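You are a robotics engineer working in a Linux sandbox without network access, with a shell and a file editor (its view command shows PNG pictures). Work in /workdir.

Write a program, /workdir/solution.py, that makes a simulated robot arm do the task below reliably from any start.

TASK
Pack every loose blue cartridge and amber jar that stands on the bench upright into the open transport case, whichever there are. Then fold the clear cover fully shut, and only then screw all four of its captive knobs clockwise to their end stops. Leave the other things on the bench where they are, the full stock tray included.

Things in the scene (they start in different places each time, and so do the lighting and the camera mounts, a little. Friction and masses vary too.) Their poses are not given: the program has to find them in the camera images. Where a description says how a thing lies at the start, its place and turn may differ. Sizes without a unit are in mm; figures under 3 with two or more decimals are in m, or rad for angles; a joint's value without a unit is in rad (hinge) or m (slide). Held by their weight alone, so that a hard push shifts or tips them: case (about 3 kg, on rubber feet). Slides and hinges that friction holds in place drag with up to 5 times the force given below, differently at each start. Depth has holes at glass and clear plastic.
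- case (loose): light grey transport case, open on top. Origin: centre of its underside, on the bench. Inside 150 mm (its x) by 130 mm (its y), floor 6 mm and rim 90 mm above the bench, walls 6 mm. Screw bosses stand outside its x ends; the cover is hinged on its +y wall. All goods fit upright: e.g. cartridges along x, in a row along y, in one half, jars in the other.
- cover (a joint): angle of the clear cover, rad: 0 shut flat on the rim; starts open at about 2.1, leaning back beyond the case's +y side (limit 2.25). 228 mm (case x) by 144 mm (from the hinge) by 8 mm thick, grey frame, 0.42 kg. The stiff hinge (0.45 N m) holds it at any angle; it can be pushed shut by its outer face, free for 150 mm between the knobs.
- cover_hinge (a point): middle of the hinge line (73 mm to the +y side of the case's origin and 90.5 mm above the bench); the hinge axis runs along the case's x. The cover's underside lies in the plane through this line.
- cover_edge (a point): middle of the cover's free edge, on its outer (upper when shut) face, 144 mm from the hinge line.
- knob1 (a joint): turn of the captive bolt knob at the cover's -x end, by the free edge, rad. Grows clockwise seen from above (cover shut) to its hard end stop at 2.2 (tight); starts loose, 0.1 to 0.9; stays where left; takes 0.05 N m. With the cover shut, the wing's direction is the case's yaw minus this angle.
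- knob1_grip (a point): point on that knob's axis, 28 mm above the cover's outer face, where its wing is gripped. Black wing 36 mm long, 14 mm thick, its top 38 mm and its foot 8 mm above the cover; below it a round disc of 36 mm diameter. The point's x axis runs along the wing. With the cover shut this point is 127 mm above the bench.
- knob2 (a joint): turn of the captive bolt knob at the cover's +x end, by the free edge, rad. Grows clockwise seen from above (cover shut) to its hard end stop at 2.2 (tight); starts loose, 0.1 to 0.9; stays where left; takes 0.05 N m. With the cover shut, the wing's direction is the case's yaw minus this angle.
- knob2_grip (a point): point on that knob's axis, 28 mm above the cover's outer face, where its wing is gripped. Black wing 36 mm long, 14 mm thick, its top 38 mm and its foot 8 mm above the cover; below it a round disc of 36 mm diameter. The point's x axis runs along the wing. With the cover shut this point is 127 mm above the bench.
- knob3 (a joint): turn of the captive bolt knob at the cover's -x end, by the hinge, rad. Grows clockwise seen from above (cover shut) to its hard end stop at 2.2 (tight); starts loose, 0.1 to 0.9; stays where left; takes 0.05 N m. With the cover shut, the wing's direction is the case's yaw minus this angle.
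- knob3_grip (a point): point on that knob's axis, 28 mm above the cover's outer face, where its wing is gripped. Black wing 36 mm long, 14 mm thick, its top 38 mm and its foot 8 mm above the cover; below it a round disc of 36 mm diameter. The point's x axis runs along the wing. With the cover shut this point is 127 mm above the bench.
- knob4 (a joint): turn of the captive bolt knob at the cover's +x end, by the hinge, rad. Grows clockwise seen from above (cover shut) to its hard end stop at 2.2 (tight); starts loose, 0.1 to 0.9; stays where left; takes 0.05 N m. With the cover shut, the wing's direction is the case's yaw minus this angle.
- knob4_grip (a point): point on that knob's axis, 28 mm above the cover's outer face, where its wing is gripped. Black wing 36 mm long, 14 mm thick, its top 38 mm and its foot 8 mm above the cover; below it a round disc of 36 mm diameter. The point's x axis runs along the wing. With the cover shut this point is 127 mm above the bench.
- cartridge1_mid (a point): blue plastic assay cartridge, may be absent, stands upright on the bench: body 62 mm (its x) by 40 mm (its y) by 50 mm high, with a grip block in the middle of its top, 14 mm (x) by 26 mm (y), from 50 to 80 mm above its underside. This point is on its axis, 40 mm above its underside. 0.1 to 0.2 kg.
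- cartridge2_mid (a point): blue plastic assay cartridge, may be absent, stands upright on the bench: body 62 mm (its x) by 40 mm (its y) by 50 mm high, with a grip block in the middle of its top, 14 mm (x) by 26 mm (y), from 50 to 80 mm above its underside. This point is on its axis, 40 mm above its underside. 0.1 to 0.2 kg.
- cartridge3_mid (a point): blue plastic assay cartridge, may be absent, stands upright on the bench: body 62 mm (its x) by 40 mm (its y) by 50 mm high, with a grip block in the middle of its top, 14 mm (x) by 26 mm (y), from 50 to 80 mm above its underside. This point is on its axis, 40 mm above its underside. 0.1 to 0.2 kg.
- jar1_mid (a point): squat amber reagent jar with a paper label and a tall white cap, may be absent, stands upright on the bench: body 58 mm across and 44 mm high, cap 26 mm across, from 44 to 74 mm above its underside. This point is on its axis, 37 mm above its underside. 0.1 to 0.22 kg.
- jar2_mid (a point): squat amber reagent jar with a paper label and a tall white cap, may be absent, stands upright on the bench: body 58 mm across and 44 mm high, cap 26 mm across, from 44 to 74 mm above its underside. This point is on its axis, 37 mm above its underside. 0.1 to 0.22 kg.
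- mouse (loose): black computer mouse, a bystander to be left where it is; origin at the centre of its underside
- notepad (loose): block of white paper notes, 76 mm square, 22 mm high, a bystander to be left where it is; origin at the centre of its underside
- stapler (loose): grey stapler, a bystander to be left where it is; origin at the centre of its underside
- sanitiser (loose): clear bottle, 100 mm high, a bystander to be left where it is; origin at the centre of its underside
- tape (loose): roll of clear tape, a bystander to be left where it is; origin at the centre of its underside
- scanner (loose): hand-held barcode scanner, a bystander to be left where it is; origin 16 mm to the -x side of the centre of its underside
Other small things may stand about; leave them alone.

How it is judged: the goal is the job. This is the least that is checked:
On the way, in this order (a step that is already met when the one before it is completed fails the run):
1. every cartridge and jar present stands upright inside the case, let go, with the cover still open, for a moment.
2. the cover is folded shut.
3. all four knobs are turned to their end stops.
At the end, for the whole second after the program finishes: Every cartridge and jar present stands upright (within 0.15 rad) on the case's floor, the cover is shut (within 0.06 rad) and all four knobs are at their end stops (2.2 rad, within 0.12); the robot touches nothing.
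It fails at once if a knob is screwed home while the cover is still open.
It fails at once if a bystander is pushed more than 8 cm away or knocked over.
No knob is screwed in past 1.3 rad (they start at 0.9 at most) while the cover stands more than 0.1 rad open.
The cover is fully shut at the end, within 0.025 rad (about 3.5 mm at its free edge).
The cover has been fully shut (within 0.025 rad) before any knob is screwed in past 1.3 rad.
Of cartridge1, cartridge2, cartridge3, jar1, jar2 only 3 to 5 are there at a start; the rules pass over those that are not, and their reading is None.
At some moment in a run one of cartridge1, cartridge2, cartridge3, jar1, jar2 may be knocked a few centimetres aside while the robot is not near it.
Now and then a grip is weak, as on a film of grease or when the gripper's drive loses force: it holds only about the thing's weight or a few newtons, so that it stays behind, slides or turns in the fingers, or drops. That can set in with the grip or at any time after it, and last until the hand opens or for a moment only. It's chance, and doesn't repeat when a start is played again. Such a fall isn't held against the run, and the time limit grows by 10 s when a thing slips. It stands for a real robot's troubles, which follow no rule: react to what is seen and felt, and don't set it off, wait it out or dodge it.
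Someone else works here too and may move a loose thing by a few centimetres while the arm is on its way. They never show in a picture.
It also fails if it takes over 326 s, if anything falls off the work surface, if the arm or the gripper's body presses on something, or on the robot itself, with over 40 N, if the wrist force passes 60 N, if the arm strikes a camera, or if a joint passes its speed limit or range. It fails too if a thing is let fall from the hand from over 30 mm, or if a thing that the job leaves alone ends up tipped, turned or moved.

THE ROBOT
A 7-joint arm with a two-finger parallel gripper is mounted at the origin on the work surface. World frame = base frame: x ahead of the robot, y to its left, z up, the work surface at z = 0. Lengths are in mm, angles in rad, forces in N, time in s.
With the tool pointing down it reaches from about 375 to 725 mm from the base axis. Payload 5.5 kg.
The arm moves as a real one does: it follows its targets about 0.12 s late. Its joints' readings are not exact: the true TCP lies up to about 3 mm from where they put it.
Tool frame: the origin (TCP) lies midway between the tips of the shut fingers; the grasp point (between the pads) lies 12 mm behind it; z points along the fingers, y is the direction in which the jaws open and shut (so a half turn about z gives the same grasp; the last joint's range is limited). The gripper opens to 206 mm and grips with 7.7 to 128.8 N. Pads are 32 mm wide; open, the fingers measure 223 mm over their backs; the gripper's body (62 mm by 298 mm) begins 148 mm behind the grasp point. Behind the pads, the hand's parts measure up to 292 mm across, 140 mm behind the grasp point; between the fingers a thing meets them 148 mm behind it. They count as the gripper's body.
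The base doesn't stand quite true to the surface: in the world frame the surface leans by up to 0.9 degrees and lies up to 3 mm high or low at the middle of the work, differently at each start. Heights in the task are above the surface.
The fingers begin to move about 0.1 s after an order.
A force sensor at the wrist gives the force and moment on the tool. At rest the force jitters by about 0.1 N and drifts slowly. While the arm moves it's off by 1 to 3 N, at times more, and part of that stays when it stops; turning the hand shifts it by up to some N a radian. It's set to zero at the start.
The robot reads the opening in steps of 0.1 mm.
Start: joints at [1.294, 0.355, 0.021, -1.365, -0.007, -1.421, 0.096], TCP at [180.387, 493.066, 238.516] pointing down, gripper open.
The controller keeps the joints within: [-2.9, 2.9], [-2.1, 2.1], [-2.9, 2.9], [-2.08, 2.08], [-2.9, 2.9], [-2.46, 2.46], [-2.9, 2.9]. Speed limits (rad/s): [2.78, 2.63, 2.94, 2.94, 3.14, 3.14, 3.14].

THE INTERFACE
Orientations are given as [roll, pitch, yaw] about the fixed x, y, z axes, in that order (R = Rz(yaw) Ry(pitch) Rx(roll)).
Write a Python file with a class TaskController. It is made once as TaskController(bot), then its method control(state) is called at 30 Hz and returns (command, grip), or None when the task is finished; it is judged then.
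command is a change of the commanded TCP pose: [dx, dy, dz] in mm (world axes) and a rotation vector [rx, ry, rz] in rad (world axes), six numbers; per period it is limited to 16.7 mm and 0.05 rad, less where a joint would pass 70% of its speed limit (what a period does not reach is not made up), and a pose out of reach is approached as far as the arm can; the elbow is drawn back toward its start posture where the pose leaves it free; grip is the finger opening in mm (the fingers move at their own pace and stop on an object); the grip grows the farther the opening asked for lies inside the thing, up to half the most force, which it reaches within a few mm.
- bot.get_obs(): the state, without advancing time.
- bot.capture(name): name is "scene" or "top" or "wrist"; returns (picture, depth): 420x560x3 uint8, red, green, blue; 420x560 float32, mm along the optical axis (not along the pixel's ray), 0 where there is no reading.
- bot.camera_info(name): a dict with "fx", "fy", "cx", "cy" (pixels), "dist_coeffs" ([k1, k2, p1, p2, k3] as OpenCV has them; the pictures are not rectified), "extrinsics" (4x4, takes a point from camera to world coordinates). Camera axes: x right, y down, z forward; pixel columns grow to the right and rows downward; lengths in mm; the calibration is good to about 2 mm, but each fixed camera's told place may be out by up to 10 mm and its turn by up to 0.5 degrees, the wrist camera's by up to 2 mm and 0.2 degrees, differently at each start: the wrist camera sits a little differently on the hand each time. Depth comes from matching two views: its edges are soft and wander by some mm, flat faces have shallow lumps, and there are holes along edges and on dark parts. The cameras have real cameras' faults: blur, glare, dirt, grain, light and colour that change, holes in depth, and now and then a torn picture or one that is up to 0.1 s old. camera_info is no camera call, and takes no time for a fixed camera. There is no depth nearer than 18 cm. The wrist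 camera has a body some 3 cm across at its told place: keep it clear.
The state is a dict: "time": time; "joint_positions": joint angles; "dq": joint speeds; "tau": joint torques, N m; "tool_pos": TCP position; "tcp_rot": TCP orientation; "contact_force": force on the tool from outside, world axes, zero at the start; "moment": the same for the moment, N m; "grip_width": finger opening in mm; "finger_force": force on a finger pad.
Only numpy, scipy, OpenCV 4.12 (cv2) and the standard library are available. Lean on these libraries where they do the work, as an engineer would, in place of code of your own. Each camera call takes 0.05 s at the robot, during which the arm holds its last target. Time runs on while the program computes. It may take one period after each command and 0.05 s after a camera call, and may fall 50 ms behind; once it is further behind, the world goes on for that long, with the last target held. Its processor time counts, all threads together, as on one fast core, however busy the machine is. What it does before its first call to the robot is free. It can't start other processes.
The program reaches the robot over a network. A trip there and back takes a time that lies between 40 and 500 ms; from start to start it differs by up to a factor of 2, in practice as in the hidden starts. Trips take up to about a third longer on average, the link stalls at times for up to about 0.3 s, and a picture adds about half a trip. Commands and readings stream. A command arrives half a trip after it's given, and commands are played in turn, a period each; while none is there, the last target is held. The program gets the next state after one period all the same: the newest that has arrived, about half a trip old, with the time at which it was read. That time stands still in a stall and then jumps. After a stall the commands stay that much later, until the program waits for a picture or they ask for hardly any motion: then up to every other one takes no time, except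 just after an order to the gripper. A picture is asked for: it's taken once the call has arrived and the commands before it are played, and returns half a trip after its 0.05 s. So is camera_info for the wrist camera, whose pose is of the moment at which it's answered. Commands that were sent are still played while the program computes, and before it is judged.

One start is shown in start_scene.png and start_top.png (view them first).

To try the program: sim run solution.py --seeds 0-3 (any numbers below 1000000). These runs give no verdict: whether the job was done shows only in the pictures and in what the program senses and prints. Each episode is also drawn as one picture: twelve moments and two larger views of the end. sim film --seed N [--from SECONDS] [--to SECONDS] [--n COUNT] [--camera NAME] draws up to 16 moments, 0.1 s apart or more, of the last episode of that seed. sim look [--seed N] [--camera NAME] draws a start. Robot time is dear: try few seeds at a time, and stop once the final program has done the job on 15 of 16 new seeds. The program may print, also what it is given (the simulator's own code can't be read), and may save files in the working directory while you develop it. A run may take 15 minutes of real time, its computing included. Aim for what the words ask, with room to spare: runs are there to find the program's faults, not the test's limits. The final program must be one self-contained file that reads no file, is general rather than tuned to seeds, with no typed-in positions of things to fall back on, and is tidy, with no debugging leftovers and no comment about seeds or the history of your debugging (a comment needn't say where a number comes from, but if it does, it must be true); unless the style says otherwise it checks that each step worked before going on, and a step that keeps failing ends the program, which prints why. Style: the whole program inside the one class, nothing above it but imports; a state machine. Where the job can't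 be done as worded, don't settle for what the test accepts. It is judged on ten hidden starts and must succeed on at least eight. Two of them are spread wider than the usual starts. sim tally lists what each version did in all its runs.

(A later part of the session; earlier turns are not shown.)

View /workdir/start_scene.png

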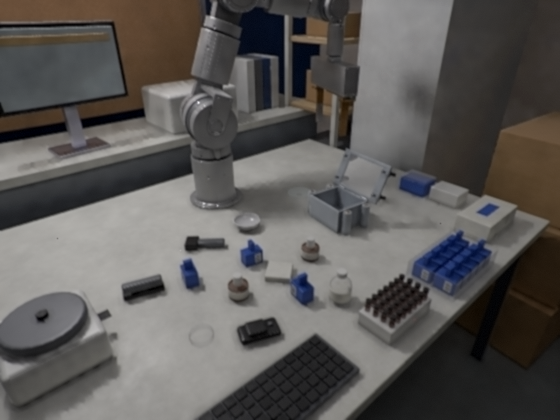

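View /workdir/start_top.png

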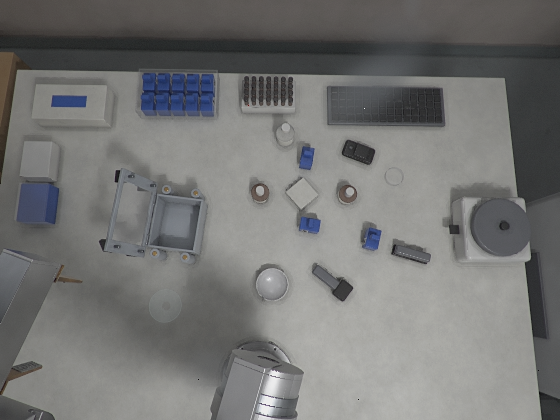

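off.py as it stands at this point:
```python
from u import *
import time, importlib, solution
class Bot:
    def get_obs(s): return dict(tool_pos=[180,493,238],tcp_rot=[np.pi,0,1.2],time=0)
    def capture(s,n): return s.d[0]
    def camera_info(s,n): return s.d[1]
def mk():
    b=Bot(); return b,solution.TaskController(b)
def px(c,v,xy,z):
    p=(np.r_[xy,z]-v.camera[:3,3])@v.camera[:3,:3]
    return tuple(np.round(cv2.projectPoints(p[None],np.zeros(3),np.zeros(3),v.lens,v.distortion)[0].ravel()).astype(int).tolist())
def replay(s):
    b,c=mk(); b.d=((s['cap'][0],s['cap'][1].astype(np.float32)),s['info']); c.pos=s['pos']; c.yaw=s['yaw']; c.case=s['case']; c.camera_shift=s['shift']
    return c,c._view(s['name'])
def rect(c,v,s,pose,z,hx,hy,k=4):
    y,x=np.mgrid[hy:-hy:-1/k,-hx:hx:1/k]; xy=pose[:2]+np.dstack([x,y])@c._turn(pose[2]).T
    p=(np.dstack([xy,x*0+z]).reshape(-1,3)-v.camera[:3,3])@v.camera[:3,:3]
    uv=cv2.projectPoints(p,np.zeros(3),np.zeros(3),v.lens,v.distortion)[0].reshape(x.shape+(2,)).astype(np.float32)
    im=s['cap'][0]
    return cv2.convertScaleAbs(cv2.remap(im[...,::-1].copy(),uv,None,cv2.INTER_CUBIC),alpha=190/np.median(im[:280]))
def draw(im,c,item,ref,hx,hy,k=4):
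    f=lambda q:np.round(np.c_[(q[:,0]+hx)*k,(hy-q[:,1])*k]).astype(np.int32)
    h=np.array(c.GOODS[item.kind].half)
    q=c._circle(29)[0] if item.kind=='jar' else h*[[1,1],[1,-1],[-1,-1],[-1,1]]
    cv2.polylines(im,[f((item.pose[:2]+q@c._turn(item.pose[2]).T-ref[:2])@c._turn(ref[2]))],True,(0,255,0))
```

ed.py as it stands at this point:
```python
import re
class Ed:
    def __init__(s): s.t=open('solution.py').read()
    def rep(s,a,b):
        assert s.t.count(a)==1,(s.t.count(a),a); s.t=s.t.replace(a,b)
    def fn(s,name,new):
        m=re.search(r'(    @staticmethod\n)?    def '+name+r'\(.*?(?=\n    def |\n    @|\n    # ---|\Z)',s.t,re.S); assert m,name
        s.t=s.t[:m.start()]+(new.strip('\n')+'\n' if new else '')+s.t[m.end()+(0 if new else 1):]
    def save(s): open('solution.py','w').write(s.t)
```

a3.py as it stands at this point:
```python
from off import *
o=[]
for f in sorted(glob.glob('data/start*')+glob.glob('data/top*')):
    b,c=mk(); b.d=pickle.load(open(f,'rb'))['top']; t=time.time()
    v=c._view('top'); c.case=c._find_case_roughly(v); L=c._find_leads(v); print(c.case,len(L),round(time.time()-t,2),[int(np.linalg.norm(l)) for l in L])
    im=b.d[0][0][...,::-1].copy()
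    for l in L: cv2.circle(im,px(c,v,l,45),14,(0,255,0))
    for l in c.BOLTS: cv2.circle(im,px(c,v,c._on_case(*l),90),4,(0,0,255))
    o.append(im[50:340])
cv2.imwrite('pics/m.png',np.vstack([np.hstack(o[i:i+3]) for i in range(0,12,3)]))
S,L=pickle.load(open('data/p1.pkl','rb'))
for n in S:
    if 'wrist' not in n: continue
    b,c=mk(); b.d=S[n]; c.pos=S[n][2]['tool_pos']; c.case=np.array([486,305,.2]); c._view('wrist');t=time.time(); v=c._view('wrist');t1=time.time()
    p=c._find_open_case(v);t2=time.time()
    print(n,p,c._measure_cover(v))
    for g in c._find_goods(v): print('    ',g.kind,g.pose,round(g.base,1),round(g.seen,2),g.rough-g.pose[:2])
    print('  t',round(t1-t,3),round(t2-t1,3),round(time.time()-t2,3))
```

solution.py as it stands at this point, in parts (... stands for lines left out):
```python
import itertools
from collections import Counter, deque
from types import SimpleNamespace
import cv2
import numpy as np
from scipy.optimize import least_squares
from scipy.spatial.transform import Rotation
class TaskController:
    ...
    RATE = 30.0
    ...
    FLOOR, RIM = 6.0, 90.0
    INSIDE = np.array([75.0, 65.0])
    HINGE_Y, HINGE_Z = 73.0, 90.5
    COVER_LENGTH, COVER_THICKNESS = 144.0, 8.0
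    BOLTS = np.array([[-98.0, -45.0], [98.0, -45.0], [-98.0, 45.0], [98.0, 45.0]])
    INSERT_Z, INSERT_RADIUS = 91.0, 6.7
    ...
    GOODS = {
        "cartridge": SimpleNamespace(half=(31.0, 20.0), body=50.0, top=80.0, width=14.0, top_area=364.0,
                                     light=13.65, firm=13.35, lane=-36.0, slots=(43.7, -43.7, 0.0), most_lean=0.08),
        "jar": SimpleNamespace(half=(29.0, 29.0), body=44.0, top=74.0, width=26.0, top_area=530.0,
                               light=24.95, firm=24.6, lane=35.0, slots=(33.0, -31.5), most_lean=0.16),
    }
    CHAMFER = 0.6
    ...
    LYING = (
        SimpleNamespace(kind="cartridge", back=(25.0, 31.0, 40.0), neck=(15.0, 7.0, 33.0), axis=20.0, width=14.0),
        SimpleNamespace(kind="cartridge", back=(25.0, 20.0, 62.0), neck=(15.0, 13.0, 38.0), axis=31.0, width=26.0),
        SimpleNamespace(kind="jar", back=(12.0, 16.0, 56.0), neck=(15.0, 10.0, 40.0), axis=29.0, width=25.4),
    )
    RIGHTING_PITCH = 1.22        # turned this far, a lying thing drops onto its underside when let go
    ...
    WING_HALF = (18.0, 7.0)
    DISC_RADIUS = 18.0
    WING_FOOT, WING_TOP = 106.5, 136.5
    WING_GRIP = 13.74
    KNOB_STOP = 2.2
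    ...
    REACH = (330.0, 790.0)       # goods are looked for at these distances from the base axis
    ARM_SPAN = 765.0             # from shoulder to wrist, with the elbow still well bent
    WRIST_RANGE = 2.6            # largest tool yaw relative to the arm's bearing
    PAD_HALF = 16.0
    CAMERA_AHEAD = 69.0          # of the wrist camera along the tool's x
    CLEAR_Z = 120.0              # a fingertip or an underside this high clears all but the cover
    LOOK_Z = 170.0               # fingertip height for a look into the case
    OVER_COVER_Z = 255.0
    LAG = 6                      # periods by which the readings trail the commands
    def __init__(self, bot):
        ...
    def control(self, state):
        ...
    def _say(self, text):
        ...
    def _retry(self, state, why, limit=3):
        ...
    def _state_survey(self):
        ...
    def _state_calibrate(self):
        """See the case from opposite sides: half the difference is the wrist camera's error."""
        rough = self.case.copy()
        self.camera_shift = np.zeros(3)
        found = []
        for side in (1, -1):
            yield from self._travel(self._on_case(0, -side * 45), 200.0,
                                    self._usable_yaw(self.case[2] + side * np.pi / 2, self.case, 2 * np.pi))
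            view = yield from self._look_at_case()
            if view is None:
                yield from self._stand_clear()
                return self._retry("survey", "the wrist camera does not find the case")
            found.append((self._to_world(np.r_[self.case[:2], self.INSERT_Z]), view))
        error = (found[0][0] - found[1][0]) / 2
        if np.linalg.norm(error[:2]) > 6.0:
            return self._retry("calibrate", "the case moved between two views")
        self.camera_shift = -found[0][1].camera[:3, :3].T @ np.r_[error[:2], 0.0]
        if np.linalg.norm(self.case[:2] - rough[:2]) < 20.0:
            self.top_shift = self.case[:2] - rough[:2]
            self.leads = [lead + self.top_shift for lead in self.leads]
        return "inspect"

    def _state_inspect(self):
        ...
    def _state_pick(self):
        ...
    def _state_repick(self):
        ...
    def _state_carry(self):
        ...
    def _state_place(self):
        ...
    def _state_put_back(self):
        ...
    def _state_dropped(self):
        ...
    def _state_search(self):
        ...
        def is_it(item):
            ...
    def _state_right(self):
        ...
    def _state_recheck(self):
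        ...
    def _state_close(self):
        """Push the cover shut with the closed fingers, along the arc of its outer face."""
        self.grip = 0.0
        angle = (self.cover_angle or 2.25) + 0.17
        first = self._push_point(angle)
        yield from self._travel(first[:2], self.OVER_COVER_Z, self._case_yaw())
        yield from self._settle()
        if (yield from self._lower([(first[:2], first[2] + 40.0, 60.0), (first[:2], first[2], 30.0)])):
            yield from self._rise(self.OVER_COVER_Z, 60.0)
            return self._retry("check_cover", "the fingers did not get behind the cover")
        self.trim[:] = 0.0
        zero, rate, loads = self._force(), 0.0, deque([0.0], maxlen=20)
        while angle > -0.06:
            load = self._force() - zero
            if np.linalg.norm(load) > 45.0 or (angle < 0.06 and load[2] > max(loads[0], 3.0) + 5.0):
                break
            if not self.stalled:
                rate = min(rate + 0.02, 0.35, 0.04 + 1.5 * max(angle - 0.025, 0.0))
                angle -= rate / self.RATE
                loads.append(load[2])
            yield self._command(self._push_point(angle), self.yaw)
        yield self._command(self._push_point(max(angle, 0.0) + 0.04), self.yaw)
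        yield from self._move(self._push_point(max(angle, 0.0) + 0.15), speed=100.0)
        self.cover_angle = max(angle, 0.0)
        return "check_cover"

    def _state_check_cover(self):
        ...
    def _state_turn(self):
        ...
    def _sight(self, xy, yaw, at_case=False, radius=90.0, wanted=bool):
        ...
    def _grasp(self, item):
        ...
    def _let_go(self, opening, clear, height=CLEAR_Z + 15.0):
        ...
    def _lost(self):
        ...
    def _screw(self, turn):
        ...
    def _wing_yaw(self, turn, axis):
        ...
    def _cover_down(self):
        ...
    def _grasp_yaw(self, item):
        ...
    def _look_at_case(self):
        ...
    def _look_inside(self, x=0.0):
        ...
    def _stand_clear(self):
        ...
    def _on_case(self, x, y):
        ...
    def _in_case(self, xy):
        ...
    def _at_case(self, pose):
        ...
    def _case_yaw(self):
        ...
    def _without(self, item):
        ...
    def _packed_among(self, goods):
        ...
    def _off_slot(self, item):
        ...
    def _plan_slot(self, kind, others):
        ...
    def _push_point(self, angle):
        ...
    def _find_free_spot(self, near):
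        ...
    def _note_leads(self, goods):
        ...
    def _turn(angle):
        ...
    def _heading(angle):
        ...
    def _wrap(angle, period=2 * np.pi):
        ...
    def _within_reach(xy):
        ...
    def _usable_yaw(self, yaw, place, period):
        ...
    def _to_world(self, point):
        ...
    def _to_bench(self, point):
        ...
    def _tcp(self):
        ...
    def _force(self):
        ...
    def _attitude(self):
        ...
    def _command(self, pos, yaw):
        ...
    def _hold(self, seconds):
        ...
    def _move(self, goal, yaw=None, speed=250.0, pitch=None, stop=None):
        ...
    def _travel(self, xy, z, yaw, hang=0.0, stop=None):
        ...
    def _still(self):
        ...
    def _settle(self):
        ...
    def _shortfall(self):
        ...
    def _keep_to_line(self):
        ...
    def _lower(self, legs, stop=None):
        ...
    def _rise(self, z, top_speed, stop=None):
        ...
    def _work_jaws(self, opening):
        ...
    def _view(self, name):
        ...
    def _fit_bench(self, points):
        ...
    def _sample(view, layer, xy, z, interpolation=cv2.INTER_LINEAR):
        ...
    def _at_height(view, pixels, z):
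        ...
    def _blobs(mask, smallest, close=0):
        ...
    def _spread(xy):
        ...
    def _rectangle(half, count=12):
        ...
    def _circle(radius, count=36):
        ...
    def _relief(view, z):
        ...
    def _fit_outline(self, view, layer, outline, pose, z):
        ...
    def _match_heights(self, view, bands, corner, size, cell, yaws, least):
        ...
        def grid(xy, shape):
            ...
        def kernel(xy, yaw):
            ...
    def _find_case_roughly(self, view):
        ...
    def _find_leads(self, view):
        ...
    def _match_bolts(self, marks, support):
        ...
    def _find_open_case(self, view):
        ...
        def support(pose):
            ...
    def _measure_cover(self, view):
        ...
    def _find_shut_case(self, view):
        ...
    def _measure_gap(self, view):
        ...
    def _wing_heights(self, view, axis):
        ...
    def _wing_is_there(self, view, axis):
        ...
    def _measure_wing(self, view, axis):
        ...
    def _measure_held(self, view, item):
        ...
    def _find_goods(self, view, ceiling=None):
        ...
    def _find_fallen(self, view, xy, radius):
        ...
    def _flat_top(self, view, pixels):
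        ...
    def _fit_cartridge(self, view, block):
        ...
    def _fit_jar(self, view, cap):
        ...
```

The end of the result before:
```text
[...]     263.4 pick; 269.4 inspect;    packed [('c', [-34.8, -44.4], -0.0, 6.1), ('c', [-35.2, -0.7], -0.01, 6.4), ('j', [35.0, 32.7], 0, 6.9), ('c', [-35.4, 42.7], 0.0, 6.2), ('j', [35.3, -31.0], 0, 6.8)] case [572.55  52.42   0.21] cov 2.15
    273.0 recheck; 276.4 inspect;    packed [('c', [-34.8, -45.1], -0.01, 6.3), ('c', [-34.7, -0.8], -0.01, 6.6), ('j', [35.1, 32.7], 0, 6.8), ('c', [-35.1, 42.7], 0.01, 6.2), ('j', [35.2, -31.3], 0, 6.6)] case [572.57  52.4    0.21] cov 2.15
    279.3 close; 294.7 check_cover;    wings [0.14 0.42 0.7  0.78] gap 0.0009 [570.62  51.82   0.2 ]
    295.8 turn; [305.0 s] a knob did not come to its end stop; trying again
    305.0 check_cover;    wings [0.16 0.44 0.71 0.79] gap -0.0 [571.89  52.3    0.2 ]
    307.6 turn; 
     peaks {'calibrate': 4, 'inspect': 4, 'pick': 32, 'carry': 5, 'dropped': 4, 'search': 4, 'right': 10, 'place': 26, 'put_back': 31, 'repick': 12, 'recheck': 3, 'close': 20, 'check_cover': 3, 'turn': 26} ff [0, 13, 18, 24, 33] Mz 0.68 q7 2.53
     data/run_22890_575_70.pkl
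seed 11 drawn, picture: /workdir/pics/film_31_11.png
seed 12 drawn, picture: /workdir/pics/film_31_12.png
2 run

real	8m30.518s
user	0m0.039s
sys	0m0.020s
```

```bash
cd /workdir; cat > a19.py <<'E'
from off import *
V=[]
for f in sorted(glob.glob('data/start*')+glob.glob('data/top*')):
    b,c=mk(); b.d=pickle.load(open(f,'rb'))['top']; v=c._view('top'); c.case=c._find_case_roughly(v)
    L=c._find_leads(v); r=[]
    for l in L:
        g=l+np.mgrid[-30:31:3,-30:31:3].reshape(2,-1).T
        w=c._sample(v,v.warmth,g,45.); h=c._sample(v,v.height,g,70.,0)
        r.append('%+.2f/%d'%(np.percentile(w,15) if np.percentile(w,15)<-.1 else np.percentile(w,80),h.max()))
    w=v.warmth; v.warmth=w*0; nd=len(c._find_leads(v)); v.warmth=w; v.height=v.height*0; nc=len(c._find_leads(v))
    print(len(L),'depth',nd,'colour',nc,r)
E
python3 a19.py; cat > e10.py <<'E'
from ed import Ed
e=Ed()
e.rep("for side in (1, -1):","for side in (-1, 1):")
e.rep('''        self.cover_angle = max(angle, 0.0)
''','''        self.cover_angle = max(angle, 0.0)
        if not self._cover_down():
            yield from self._rise(self.OVER_COVER_Z, 60.0)
''')
e.save()
E
python3 e10.py; sed -n 1,520p solution.py
```

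```text
4 depth 4 colour 5 ['-0.33/78', '-0.32/77', '+0.11/75', '+0.11/80']
4 depth 4 colour 5 ['-0.34/81', '-0.34/76', '-0.34/76', '+0.10/78']
3 depth 2 colour 3 ['-0.36/84', '-0.30/88', '+0.06/81']
4 depth 3 colour 4 ['-0.25/83', '-0.22/77', '+0.12/36', '+0.09/79']
4 depth 4 colour 2 ['-0.32/72', '-0.33/77', '+0.07/83', '+0.06/79']
5 depth 5 colour 6 ['-0.34/78', '-0.33/81', '-0.30/78', '+0.11/79', '+0.10/76']
4 depth 4 colour 4 ['-0.27/81', '-0.27/73', '+0.10/79', '+0.09/77']
4 depth 4 colour 3 ['-0.33/78', '-0.31/78', '+0.07/76', '+0.00/58']
5 depth 5 colour 4 ['-0.33/81', '-0.33/82', '-0.34/78', '+0.06/79', '+0.07/78']
5 depth 5 colour 5 ['-0.36/76', '-0.35/80', '-0.33/80', '+0.10/77', '+0.09/81']
5 depth 5 colour 6 ['-0.31/80', '-0.31/76', '-0.32/77', '+0.11/75', '+0.10/79']
3 depth 3 colour 2 ['-0.29/79', '-0.28/76', '+0.09/79']
import itertools
from collections import Counter, deque
from types import SimpleNamespace

import cv2
import numpy as np
from scipy.optimize import least_squares
from scipy.spatial.transform import Rotation


class TaskController:
    """Packs the goods into the case, folds the cover shut and tightens its four knobs.

    A state machine: each `_state_*` method is a generator that yields one arm command per
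    period and returns the name of the next state.

        survey -> calibrate -> inspect -> pick -> carry -> place -> inspect ...
        inspect -> recheck -> inspect -> close -> check_cover -> turn ... -> check_cover -> done

    Recovery: repick (a thing is out of place in the case), put_back (it sits badly in the
    hand), dropped and search (it slipped), right (it lies on its side).

    Lengths are in mm, angles in rad. Poses are (x, y, yaw) in the bench frame: the world
    frame, levelled on the bench as the latest wrist picture shows it.
    """

    RATE = 30.0

    # The case, in its own frame.
    FLOOR, RIM = 6.0, 90.0
    INSIDE = np.array([75.0, 65.0])
    HINGE_Y, HINGE_Z = 73.0, 90.5
    COVER_LENGTH, COVER_THICKNESS = 144.0, 8.0
    BOLTS = np.array([[-98.0, -45.0], [98.0, -45.0], [-98.0, 45.0], [98.0, 45.0]])
    INSERT_Z, INSERT_RADIUS = 91.0, 6.7

    # The goods. half: of the footprint; body, top: heights; width, top_area: of the block or cap;
    # light, firm: jaw openings; lane, slots: x and y in the case; most_lean: in the hand, to still fit.
    # The arm is stiff, so whatever may touch something is gripped lightly: it slides before it jams.
    GOODS = {
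        "cartridge": SimpleNamespace(half=(31.0, 20.0), body=50.0, top=80.0, width=14.0, top_area=364.0,
                                     light=13.65, firm=13.35, lane=-36.0, slots=(43.7, -43.7, 0.0), most_lean=0.08),
        "jar": SimpleNamespace(half=(29.0, 29.0), body=44.0, top=74.0, width=26.0, top_area=530.0,
                               light=24.95, firm=24.6, lane=35.0, slots=(33.0, -31.5), most_lean=0.16),
    }
    CHAMFER = 0.6

    # The ways the goods can lie after a fall, with x from the body's middle towards the neck (block or
    # cap). back, neck: half sizes and heights of the two tops; axis: height of the neck's middle.
    LYING = (
        SimpleNamespace(kind="cartridge", back=(25.0, 31.0, 40.0), neck=(15.0, 7.0, 33.0), axis=20.0, width=14.0),
        SimpleNamespace(kind="cartridge", back=(25.0, 20.0, 62.0), neck=(15.0, 13.0, 38.0), axis=31.0, width=26.0),
        SimpleNamespace(kind="jar", back=(12.0, 16.0, 56.0), neck=(15.0, 10.0, 40.0), axis=29.0, width=25.4),
    )
    RIGHTING_PITCH = 1.22        # turned this far, a lying thing drops onto its underside when let go

    # The knobs.
    WING_HALF = (18.0, 7.0)
    DISC_RADIUS = 18.0
    WING_FOOT, WING_TOP = 106.5, 136.5
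    WING_GRIP = 13.74
    KNOB_STOP = 2.2

    # The arm and the hand.
    REACH = (330.0, 790.0)       # goods are looked for at these distances from the base axis
    ARM_SPAN = 765.0             # from shoulder to wrist, with the elbow still well bent
    WRIST_RANGE = 2.6            # largest tool yaw relative to the arm's bearing
    PAD_HALF = 16.0
    CAMERA_AHEAD = 69.0          # of the wrist camera along the tool's x
    CLEAR_Z = 120.0              # a fingertip or an underside this high clears all but the cover
    LOOK_Z = 170.0               # fingertip height for a look into the case
    OVER_COVER_Z = 255.0
    LAG = 6                      # periods by which the readings trail the commands

    def __init__(self, bot):
        self.bot = bot
        self.state, self.step = "survey", None
        self.setbacks = Counter()
        self.rays = {}

        self.obs = bot.get_obs()
        self.readings = deque(maxlen=12)
        self.frame = np.eye(4)
        self.tilt = Rotation.identity()
        self.pos = np.array(self.obs["tool_pos"], float)
        self.yaw = float(self.obs["tcp_rot"][2])
        self.pitch = 0.0
        self.sent_pos = self.pos.copy()
        self.sent_rot = Rotation.from_euler("xyz", self.obs["tcp_rot"])
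        self.trail = deque([self.pos.copy()], maxlen=self.LAG)
        self.trim = np.zeros(3)  # sideways correction for the joints' friction
        self.stalled = False
        self.grip = 30.0

        self.camera_shift = np.zeros(3)
        self.top_shift = np.zeros(2)
        self.case = None
        self.cover_angle = None
        self.leads = []          # places on the bench where goods may stand
        self.clutter = None      # (x, y, height) of all that stood on the bench at the survey
        self.bench_checked = False
        self.dead_ends = []      # leads that turned out to be something else
        self.packed = []
        self.item = None
        self.spare_spot = None   # where the last thing stood on the bench
        self.lost_at = None
        self.wings = None        # the knobs' turns, as last seen
        self.tight = set()       # the knobs whose end stops have been felt

    def control(self, state):
        self.obs = state
        self.stalled = bool(self.readings) and state["time"] <= self.readings[-1][0]
        if not self.stalled:
            self.readings.append((state["time"], np.array(state["tool_pos"]), state["tcp_rot"][2]))
        while self.state not in ("done", "failed"):
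            if self.step is None:
                self.step = getattr(self, "_state_" + self.state)()
            try:
                return next(self.step), self.grip
            except StopIteration as end:
                self.state, self.step = end.value, None
        return None

    def _say(self, text):
        print(f"[{self.obs['time']:5.1f} s] {text}")

    def _retry(self, state, why, limit=3):
        """Name the state that recovers from a setback, or give up if it keeps happening."""
        self.setbacks[why] += 1
        if self.setbacks[why] > limit:
            self._say(f"giving up: {why} ({self.setbacks[why]} times)")
            return "failed"
        self._say(f"{why}; trying again")
        return state

    # ------------------------------------------------------------------ states: packing

    def _state_survey(self):
        """Find the case and the goods roughly, from the top camera."""
        view = self._view("top")
        self.case = self._find_case_roughly(view)
        if self.case is None:
            yield from self._hold(0.3)
            return self._retry("survey", "the top camera shows no open case")
        self.top_shift = np.zeros(2)
        self.leads = self._find_leads(view)
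        height = cv2.medianBlur(view.height, 3)[::2, ::2]
        self.clutter = np.c_[view.xy[::2, ::2][height > 14.0], height[height > 14.0]]
        return "calibrate"

    def _state_calibrate(self):
        """See the case from opposite sides: half the difference is the wrist camera's error."""
        rough = self.case.copy()
        self.camera_shift = np.zeros(3)
        found = []
        for side in (-1, 1):
            yield from self._travel(self._on_case(0, -side * 45), 200.0,
                                    self._usable_yaw(self.case[2] + side * np.pi / 2, self.case, 2 * np.pi))
            view = yield from self._look_at_case()
            if view is None:
                yield from self._stand_clear()
                return self._retry("survey", "the wrist camera does not find the case")
            found.append((self._to_world(np.r_[self.case[:2], self.INSERT_Z]), view))
        error = (found[0][0] - found[1][0]) / 2
        if np.linalg.norm(error[:2]) > 6.0:
            return self._retry("calibrate", "the case moved between two views")
        self.camera_shift = -found[0][1].camera[:3, :3].T @ np.r_[error[:2], 0.0]
        if np.linalg.norm(self.case[:2] - rough[:2]) < 20.0:
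            self.top_shift = self.case[:2] - rough[:2]
            self.leads = [lead + self.top_shift for lead in self.leads]
        return "inspect"

    def _state_inspect(self):
        """Look into the case and decide what has to be done next."""
        count = len(self.packed)
        for x in (0.0, -35.0, 35.0, 0.0):
            seen = yield from self._look_inside(x)
            if seen is None:
                yield from self._stand_clear()
                return self._retry("survey", "the wrist camera does not find the case")
            if len(seen) >= count:
                break
        else:
            return self._retry("inspect", "not all that was packed is seen standing in the case", 1)
        self.packed = seen
        perched = [item for item in self.packed if abs(item.base - self.FLOOR) > 4.0]
        if perched:
            self.item = max(perched, key=lambda item: item.base)
            return self._retry("repick", "a thing does not stand on the case's floor", 4)
        if self.leads:
            return "pick"
        return "close" if self.bench_checked else "recheck"

    def _state_pick(self):
        """Go to the nearest lead and grasp what stands there, if it is one of the goods."""
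        lead = min(self.leads, key=lambda xy: np.linalg.norm(xy - self.case[:2]))
        self.leads = [xy for xy in self.leads if xy is not lead]
        item = yield from self._sight(lead, self._usable_yaw(self.yaw, lead, np.pi))
        if item is None:
            self.dead_ends.append(lead)
            return "pick" if self.leads else "inspect"
        self.leads = [xy for xy in self.leads if np.linalg.norm(xy - item.pose[:2]) > 30.0]
        if item.lying:
            self.item = item
            return self._retry("right", "a thing lies on its side")
        if self._plan_slot(item.kind, self.packed) is None:
            self.leads.append(item.pose[:2].copy())
            movable = [other for other in self.packed if self._plan_slot(other.kind, self._without(other))]
            if not movable:
                return self._retry("inspect", "there is no room in the case", 1)
            self.item = max(movable, key=self._off_slot)
            return self._retry("repick", "a thing in the case is in the way", 4)
        self.spare_spot, self.bench_checked = item.pose.copy(), False
        return "carry" if (yield from self._grasp(item)) else "dropped"

    def _state_repick(self):
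        """Grasp a thing that is at the case but not in its place."""
        others = self._without(self.item)
        item = yield from self._sight(self.item.pose[:2], self._grasp_yaw(self.item), at_case=True)
        if item is None or item.lying:
            return self._retry("inspect", "the thing to be moved is not found")
        self.packed = others
        return "carry" if (yield from self._grasp(item)) else "dropped"

    def _state_carry(self):
        """Bring the held thing over its side of the case; see the case, its load and the grip afresh."""
        item, slot = self.item, self._plan_slot(self.item.kind, self.packed)
        if slot is None:
            return self._retry("put_back", "there is no room in the case", 2)
        height = max(self.pos[2], self.CLEAR_Z + item.hang)
        spot = self._on_case(slot.x, min(slot.entry, 10.0))
        if (yield from self._travel(spot, height, self._case_yaw(), item.hang, self._lost)):
            return "dropped"
        view = yield from self._look_at_case()
        if self._lost():
            return "dropped"
        if view is None:
            return self._retry("put_back", "the wrist camera does not find the case")
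        self._measure_held(view, item)
        if abs(item.lean) > self.GOODS[item.kind].most_lean:
            return self._retry("put_back", "the thing has turned in the fingers")
        seen = self._packed_among(self._find_goods(view, self.pos[2] - item.hang - 5.0))
        seen = [new for new in seen if new.centre[1] > self._in_case(self.pos[:2])[1] + 30.0]  # clear of the hand
        self.packed = seen + [old for old in self.packed
                              if all(np.linalg.norm(old.centre - new.centre) > 30.0 for new in seen)]
        return "place"

    def _state_place(self):
        """Lower the held thing into its slot until it is felt to stand, and let go."""
        item, slot = self.item, self._plan_slot(self.item.kind, self.packed)
        if slot is None:
            return self._retry("put_back", "there is no room in the case", 2)
        entry = self._on_case(slot.x, slot.entry - item.ahead)
        goal = self._on_case(slot.x, slot.y - item.ahead)
        height = max(self.pos[2], self.CLEAR_Z + item.hang)
        if (yield from self._move(np.r_[entry, height], self._case_yaw(), speed=100.0, stop=self._lost)):
            return "dropped"
        self.grip = self.GOODS[item.kind].light
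        yield from self._settle()
        # Heights of the underside; slow wherever it could meet the rim, a neighbour or the floor.
        legs = [(entry, self.RIM + 3, 30.0), (entry, self.RIM - 6, 10.0), (entry, 59.0, 40.0),
                (entry, 45.0, 12.0 if self.packed else 40.0), (goal, self.FLOOR + 3, 35.0), (goal, self.FLOOR - 6, 6.0)]
        touched = yield from self._lower([(xy, z + item.hang, speed) for xy, z, speed in legs], self._lost)
        if self._lost():
            return "dropped"
        if not touched or self.pos[2] - item.hang > self.FLOOR + 28.0:
            yield from self._rise(height, 45.0, self._lost)
            self.grip = self.GOODS[item.kind].firm
            item.blocked += 1
            return self._retry("carry" if item.blocked < 2 else "put_back", "the way into the case is blocked", 6)
        yield from self._let_go(self.GOODS[item.kind].width + 14.0, self.RIM + 5.0)
        item.centre, item.half = np.array([slot.x, slot.y]), np.array(self.GOODS[item.kind].half)
        self.packed.append(item)
        return "inspect"

    def _state_put_back(self):
        """Stand the held thing on the bench again, so that it can be grasped afresh."""
        item, spot = self.item, self.spare_spot
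        height = max(self.pos[2], self.CLEAR_Z + item.hang)
        yaw = self._usable_yaw(spot[2] + np.pi / 2, spot, np.pi)
        if (yield from self._travel(spot[:2], height, yaw, item.hang, self._lost)):
            return "dropped"
        shape = self.GOODS[item.kind]
        self.grip = shape.light
        yield from self._settle()
        self._measure_held(self._view("wrist"), item)
        yield from self._lower([(spot[:2], item.hang + 12, 45.0), (spot[:2], item.hang - 15, 10.0)], self._lost)
        yield from self._let_go(shape.width + 18.0, shape.top + 5.0)
        self.leads.append(spot[:2].copy())
        return "inspect"

    def _state_dropped(self):
        """The hand is empty: note where, and get the fingers clear."""
        self.lost_at = self._tcp()[:2]
        yield from self._let_go(self.grip if self.grip > 27.0 else self.grip + 14.0, self.RIM + 5.0)
        yield from self._move(self.pos, pitch=0.0)
        return self._retry("search", "the hand does not hold the thing", 6)

    def _state_search(self):
        """Find the thing that left the hand, in the case or on the bench."""
        kind, known = self.item.kind, list(self.leads)

        def is_it(item):
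            return item.kind == kind and all(np.linalg.norm(item.pose[:2] - xy) > 25.0 for xy in known)

        if np.linalg.norm(self.lost_at - self.case[:2]) < 170.0:
            seen = yield from self._look_inside()
            if seen is not None and len(seen) > len(self.packed):
                return "inspect"
        yaw = self._usable_yaw(self.yaw, self.lost_at, np.pi)
        for step in (0.0, -150.0):
            item = yield from self._sight(self.lost_at + step * self._heading(yaw), yaw, radius=190.0, wanted=is_it)
            if item is not None and item.lying:
                self.item = item
                return self._retry("right", "a thing lies on its side")
            if item is not None:
                return "pick"
        self._say(f"giving up: the {kind} that left the hand is nowhere to be grasped")
        return "failed"

    def _state_right(self):
        """Take a lying thing by its neck, tip it nearly upright over a free spot, and let it stand."""
        item, lying = self.item, self.item.lying
        reach = self.GOODS[item.kind].body + 23.0  # from the underside to the pads' middle
        neck = item.pose[:2] + (reach - self.GOODS[item.kind].body / 2) * self._heading(item.pose[2])
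        spot = self._find_free_spot(neck)
        if spot is None:
            self._say("giving up: there is no room to stand the fallen thing up")
            return "failed"
        yaw = self._grasp_yaw(item)
        sense = np.sign(np.cos(yaw - item.pose[2]))
        self.grip = lying.width + 18.0
        yield from self._move(np.r_[neck, self.CLEAR_Z], yaw, speed=150.0)
        yield from self._settle()
        start = self.RIM + 5.0 if self._at_case(neck) else lying.back[2] + 8.0
        if (yield from self._lower([(neck, start, 45.0), (neck, item.base + lying.axis - 11.0, 16.0)])):
            return "dropped"
        yield from self._work_jaws(lying.width - 0.4)
        yield from self._rise(self.pos[2] + 3.0, 20.0)
        self.grip = lying.width - 1.0
        yield from self._rise(self.RIM + 20.0, 70.0, self._lost)
        yaw = self._usable_yaw(spot[2] + (0.0 if sense > 0 else np.pi), spot, 2 * np.pi)
        if ((yield from self._move(np.r_[self.pos[:2], 165.0], speed=150.0, stop=self._lost))
                or (yield from self._travel(spot[:2], 165.0, yaw, 45.0, self._lost))
                or (yield from self._move(self.pos, pitch=-sense * self.RIGHTING_PITCH, stop=self._lost))):
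            return "dropped"
        yield from self._settle()
        touch = reach * np.sin(self.RIGHTING_PITCH) + (lying.axis - 11.0) * np.cos(self.RIGHTING_PITCH)
        self.grip = lying.width - 0.6
        yield from self._lower([(spot[:2], touch + 8.0, 45.0), (spot[:2], touch - 15.0, 8.0)], self._lost)
        yield from self._let_go(lying.width + 24.0, 110.0, 150.0)
        yield from self._move(self.pos, pitch=0.0)
        self.lost_at, self.spare_spot = spot[:2], spot
        self.leads = [xy for xy in self.leads if np.linalg.norm(xy - item.pose[:2]) > 45.0]
        return "search"

    def _state_recheck(self):
        """With the arm out of the top camera's way, make sure that nothing is left to pack."""
        yield from self._stand_clear()
        leads = [xy + self.top_shift for _ in range(2) for xy in self._find_leads(self._view("top"))]
        for xy in leads:
            if all(np.linalg.norm(xy - known) > 30.0 for known in self.dead_ends + self.leads):
                self.leads.append(xy)
        if self.leads:
            return self._retry("pick", "something is still on the bench", 4)
        self.bench_checked = True
        return "inspect"

    # ------------------------------------------------------------------ states: cover and knobs

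    def _state_close(self):
        """Push the cover shut with the closed fingers, along the arc of its outer face."""
        self.grip = 0.0
        angle = (self.cover_angle or 2.25) + 0.17
        first = self._push_point(angle)
        yield from self._travel(first[:2], self.OVER_COVER_Z, self._case_yaw())
        yield from self._settle()
        if (yield from self._lower([(first[:2], first[2] + 40.0, 60.0), (first[:2], first[2], 30.0)])):
            yield from self._rise(self.OVER_COVER_Z, 60.0)
            return self._retry("check_cover", "the fingers did not get behind the cover")
        self.trim[:] = 0.0
        zero, rate, loads = self._force(), 0.0, deque([0.0], maxlen=20)
        while angle > -0.06:
            load = self._force() - zero
            if np.linalg.norm(load) > 45.0 or (angle < 0.06 and load[2] > max(loads[0], 3.0) + 5.0):
                break
            if not self.stalled:
                rate = min(rate + 0.02, 0.35, 0.04 + 1.5 * max(angle - 0.025, 0.0))
                angle -= rate / self.RATE
                loads.append(load[2])
            yield self._command(self._push_point(angle), self.yaw)
        yield self._command(self._push_point(max(angle, 0.0) + 0.04), self.yaw)
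        yield from self._move(self._push_point(max(angle, 0.0) + 0.15), speed=100.0)
        self.cover_angle = max(angle, 0.0)
        if not self._cover_down():
            yield from self._rise(self.OVER_COVER_Z, 60.0)
        return "check_cover"

    def _state_check_cover(self):
        """Look down on the case: is the cover shut, and which knobs are still loose?"""
        height = 195.0 if self._cover_down() else self.OVER_COVER_Z
        yield from self._travel(self._on_case(0, -self.CAMERA_AHEAD), height, self._case_yaw())
        yield from self._settle()
        view = self._view("wrist")
        pose = self._find_shut_case(view)
        if pose is None:
            pose = self._find_open_case(view)
            self.case = self.case if pose is None else pose
            angle = self._measure_cover(view)
            if angle is None or angle < 0.1:
                return self._retry("check_cover", "the wrist camera does not find the cover")
            self.cover_angle = angle
            return self._retry("close", "the cover is not shut")
        self.case = pose
        self.cover_angle = self._measure_gap(view)
        if self.cover_angle > 0.014:
            return self._retry("close", "the cover is not shut")
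        self.wings = [self._measure_wing(view, self._on_case(*bolt)) for bolt in self.BOLTS]
        self.tight = {knob for knob in self.tight if self.wings[knob] > self.KNOB_STOP - 0.2}
        if len(self.tight) < len(self.BOLTS):
            return "turn"
        self._say(f"done: {len(self.packed)} things packed, cover shut, all knobs at their stops")
        return "done"

    def _state_turn(self):
        """Grip the next loose knob by its wing and turn it clockwise until its end stop is felt."""
        knob = next(knob for knob in (0, 2, 3, 1) if knob not in self.tight)
        self.grip = 2 * self.WING_HALF[1] + 16.0
        axis, above = self._on_case(*self.BOLTS[knob]), self.WING_TOP + 22.0
        yaw = self._wing_yaw(self.wings[knob], axis)
        yield from self._travel(self._within_reach(axis - 55.0 * self._heading(yaw)), above, yaw)
        yield from self._settle()
        view = self._view("wrist")
        disc, seen = self._fit_outline(view, view.grey, self._circle(self.DISC_RADIUS), np.r_[axis, 0.0], self.WING_FOOT)
        if seen < 0.35 or not self._wing_is_there(view, disc[:2]):
            return self._retry("check_cover", "a knob is not where it was seen", 4)
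        axis = disc[:2]
        turn = self._measure_wing(view, axis)
        yield from self._move(np.r_[axis, above], self._wing_yaw(turn, axis), speed=150.0)
        yield from self._settle()
        legs = [(axis, self.WING_TOP + 3, 30.0), (axis, self.WING_TOP - 5, 14.0), (axis, self.WING_FOOT + 8, 30.0)]
        stopped = False
        if not (yield from self._lower(legs)):
            yield from self._work_jaws(self.WING_GRIP)
            stopped = yield from self._screw(turn)
        yield from self._let_go(2 * self.WING_HALF[1] + 14.0, self.WING_TOP + 3.0, above)
        if not stopped:
            return self._retry("check_cover", "a knob did not come to its end stop", 5)
        self.tight.add(knob)
        return "turn" if len(self.tight) < len(self.BOLTS) else "check_cover"

    # ------------------------------------------------------------------ handling

    def _sight(self, xy, yaw, at_case=False, radius=90.0, wanted=bool):
        """Hover by the thing nearest to `xy` until it is seen as it will be grasped; None if there is none."""
        self.grip = 30.0
        standoffs, item = [40.0, 95.0], None
        for _ in range(5):
            height = self.LOOK_Z + 15.0 if self._at_case(xy) else self.CLEAR_Z + 15.0
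            standoff = 90.0 if item and item.lying else standoffs[0]
            yield from self._travel(self._within_reach(xy - standoff * self._heading(yaw)), height, yaw)
            yield from self._settle()
            view = self._view("wrist")
            goods = self._find_goods(view)
            self._note_leads(goods)
            near = [item for item in goods if self._at_case(item.pose) == at_case
                    and wanted(item) and np.linalg.norm(item.pose[:2] - xy) < radius]
            near = near or self._find_fallen(view, xy, radius)
            if not near:
                standoffs.pop(0)  # glare or the fingers may hide it from here, but not from elsewhere
                if not standoffs:
                    return None
                continue
            first, item = item is None, min(near, key=lambda item: np.linalg.norm(item.pose[:2] - xy))
            if (np.linalg.norm(item.pose[:2] - xy) < 25.0 and abs(self._grasp_yaw(item) - yaw) < 0.5
                    and not (first and item.lying)):
                break
            xy, yaw = item.pose[:2], self._grasp_yaw(item)
        return item

    def _grasp(self, item):
        """Grasp a thing by its block or cap and lift it; False if that fails."""
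        shape = self.GOODS[item.kind]
        self.item, xy = item, item.pose[:2]
        self.grip = shape.width + 16.0
        top = item.base + shape.top
        yield from self._move(np.r_[xy, max(top + 30.0, self.CLEAR_Z - 10.0)], self._grasp_yaw(item), speed=150.0)
        yield from self._settle()
        if (yield from self._lower([(xy, top + 3, 40.0), (xy, top - 5, 15.0), (xy, item.base + shape.body + 5, 35.0)])):
            return False
        yield from self._work_jaws(shape.light)
        if self.obs["grip_width"] > shape.width + 4.0:
            return False
        tcp = self._tcp()
        item.hang = tcp[2] - item.base
        item.ahead = (xy - tcp[:2]) @ self._heading(self.yaw)
        item.blocked = 0
        yield from self._rise(self.pos[2] + 8.0, 40.0)
        self.grip = shape.firm
        if self._at_case(xy):
            yield from self._rise(self.RIM + item.hang, 40.0, self._lost)
        height = max(self.CLEAR_Z, item.base + 15.0) + item.hang
        yield from self._move(np.r_[self.pos[:2], height], speed=150.0, stop=self._lost)
        return not self._lost()

    def _let_go(self, opening, clear, height=CLEAR_Z + 15.0):
        """Open the hand, draw the fingers straight up to `clear`, and go on up to `height`."""
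        yield from self._work_jaws(opening)
        yield from self._rise(clear, 60.0)
        yield from self._move(np.r_[self.pos[:2], max(height, self.pos[2])], speed=150.0)

    def _lost(self):
        """Whether the jaws have closed past the held thing's width, on nothing."""
        return self.obs["finger_force"] < 0.3 and self.obs["grip_width"] < self.grip + 0.15

    def _screw(self, turn):
        """Turn the gripped wing clockwise from `turn`; True if its end stop is felt where it should be."""
        stop_yaw = self.yaw - (self.KNOB_STOP - turn)
        zero_force, zero_moment = self._force(), self.obs["moment"][2]
        rate, moments, felt = 0.0, deque([0.0] * 15, maxlen=15), False
```

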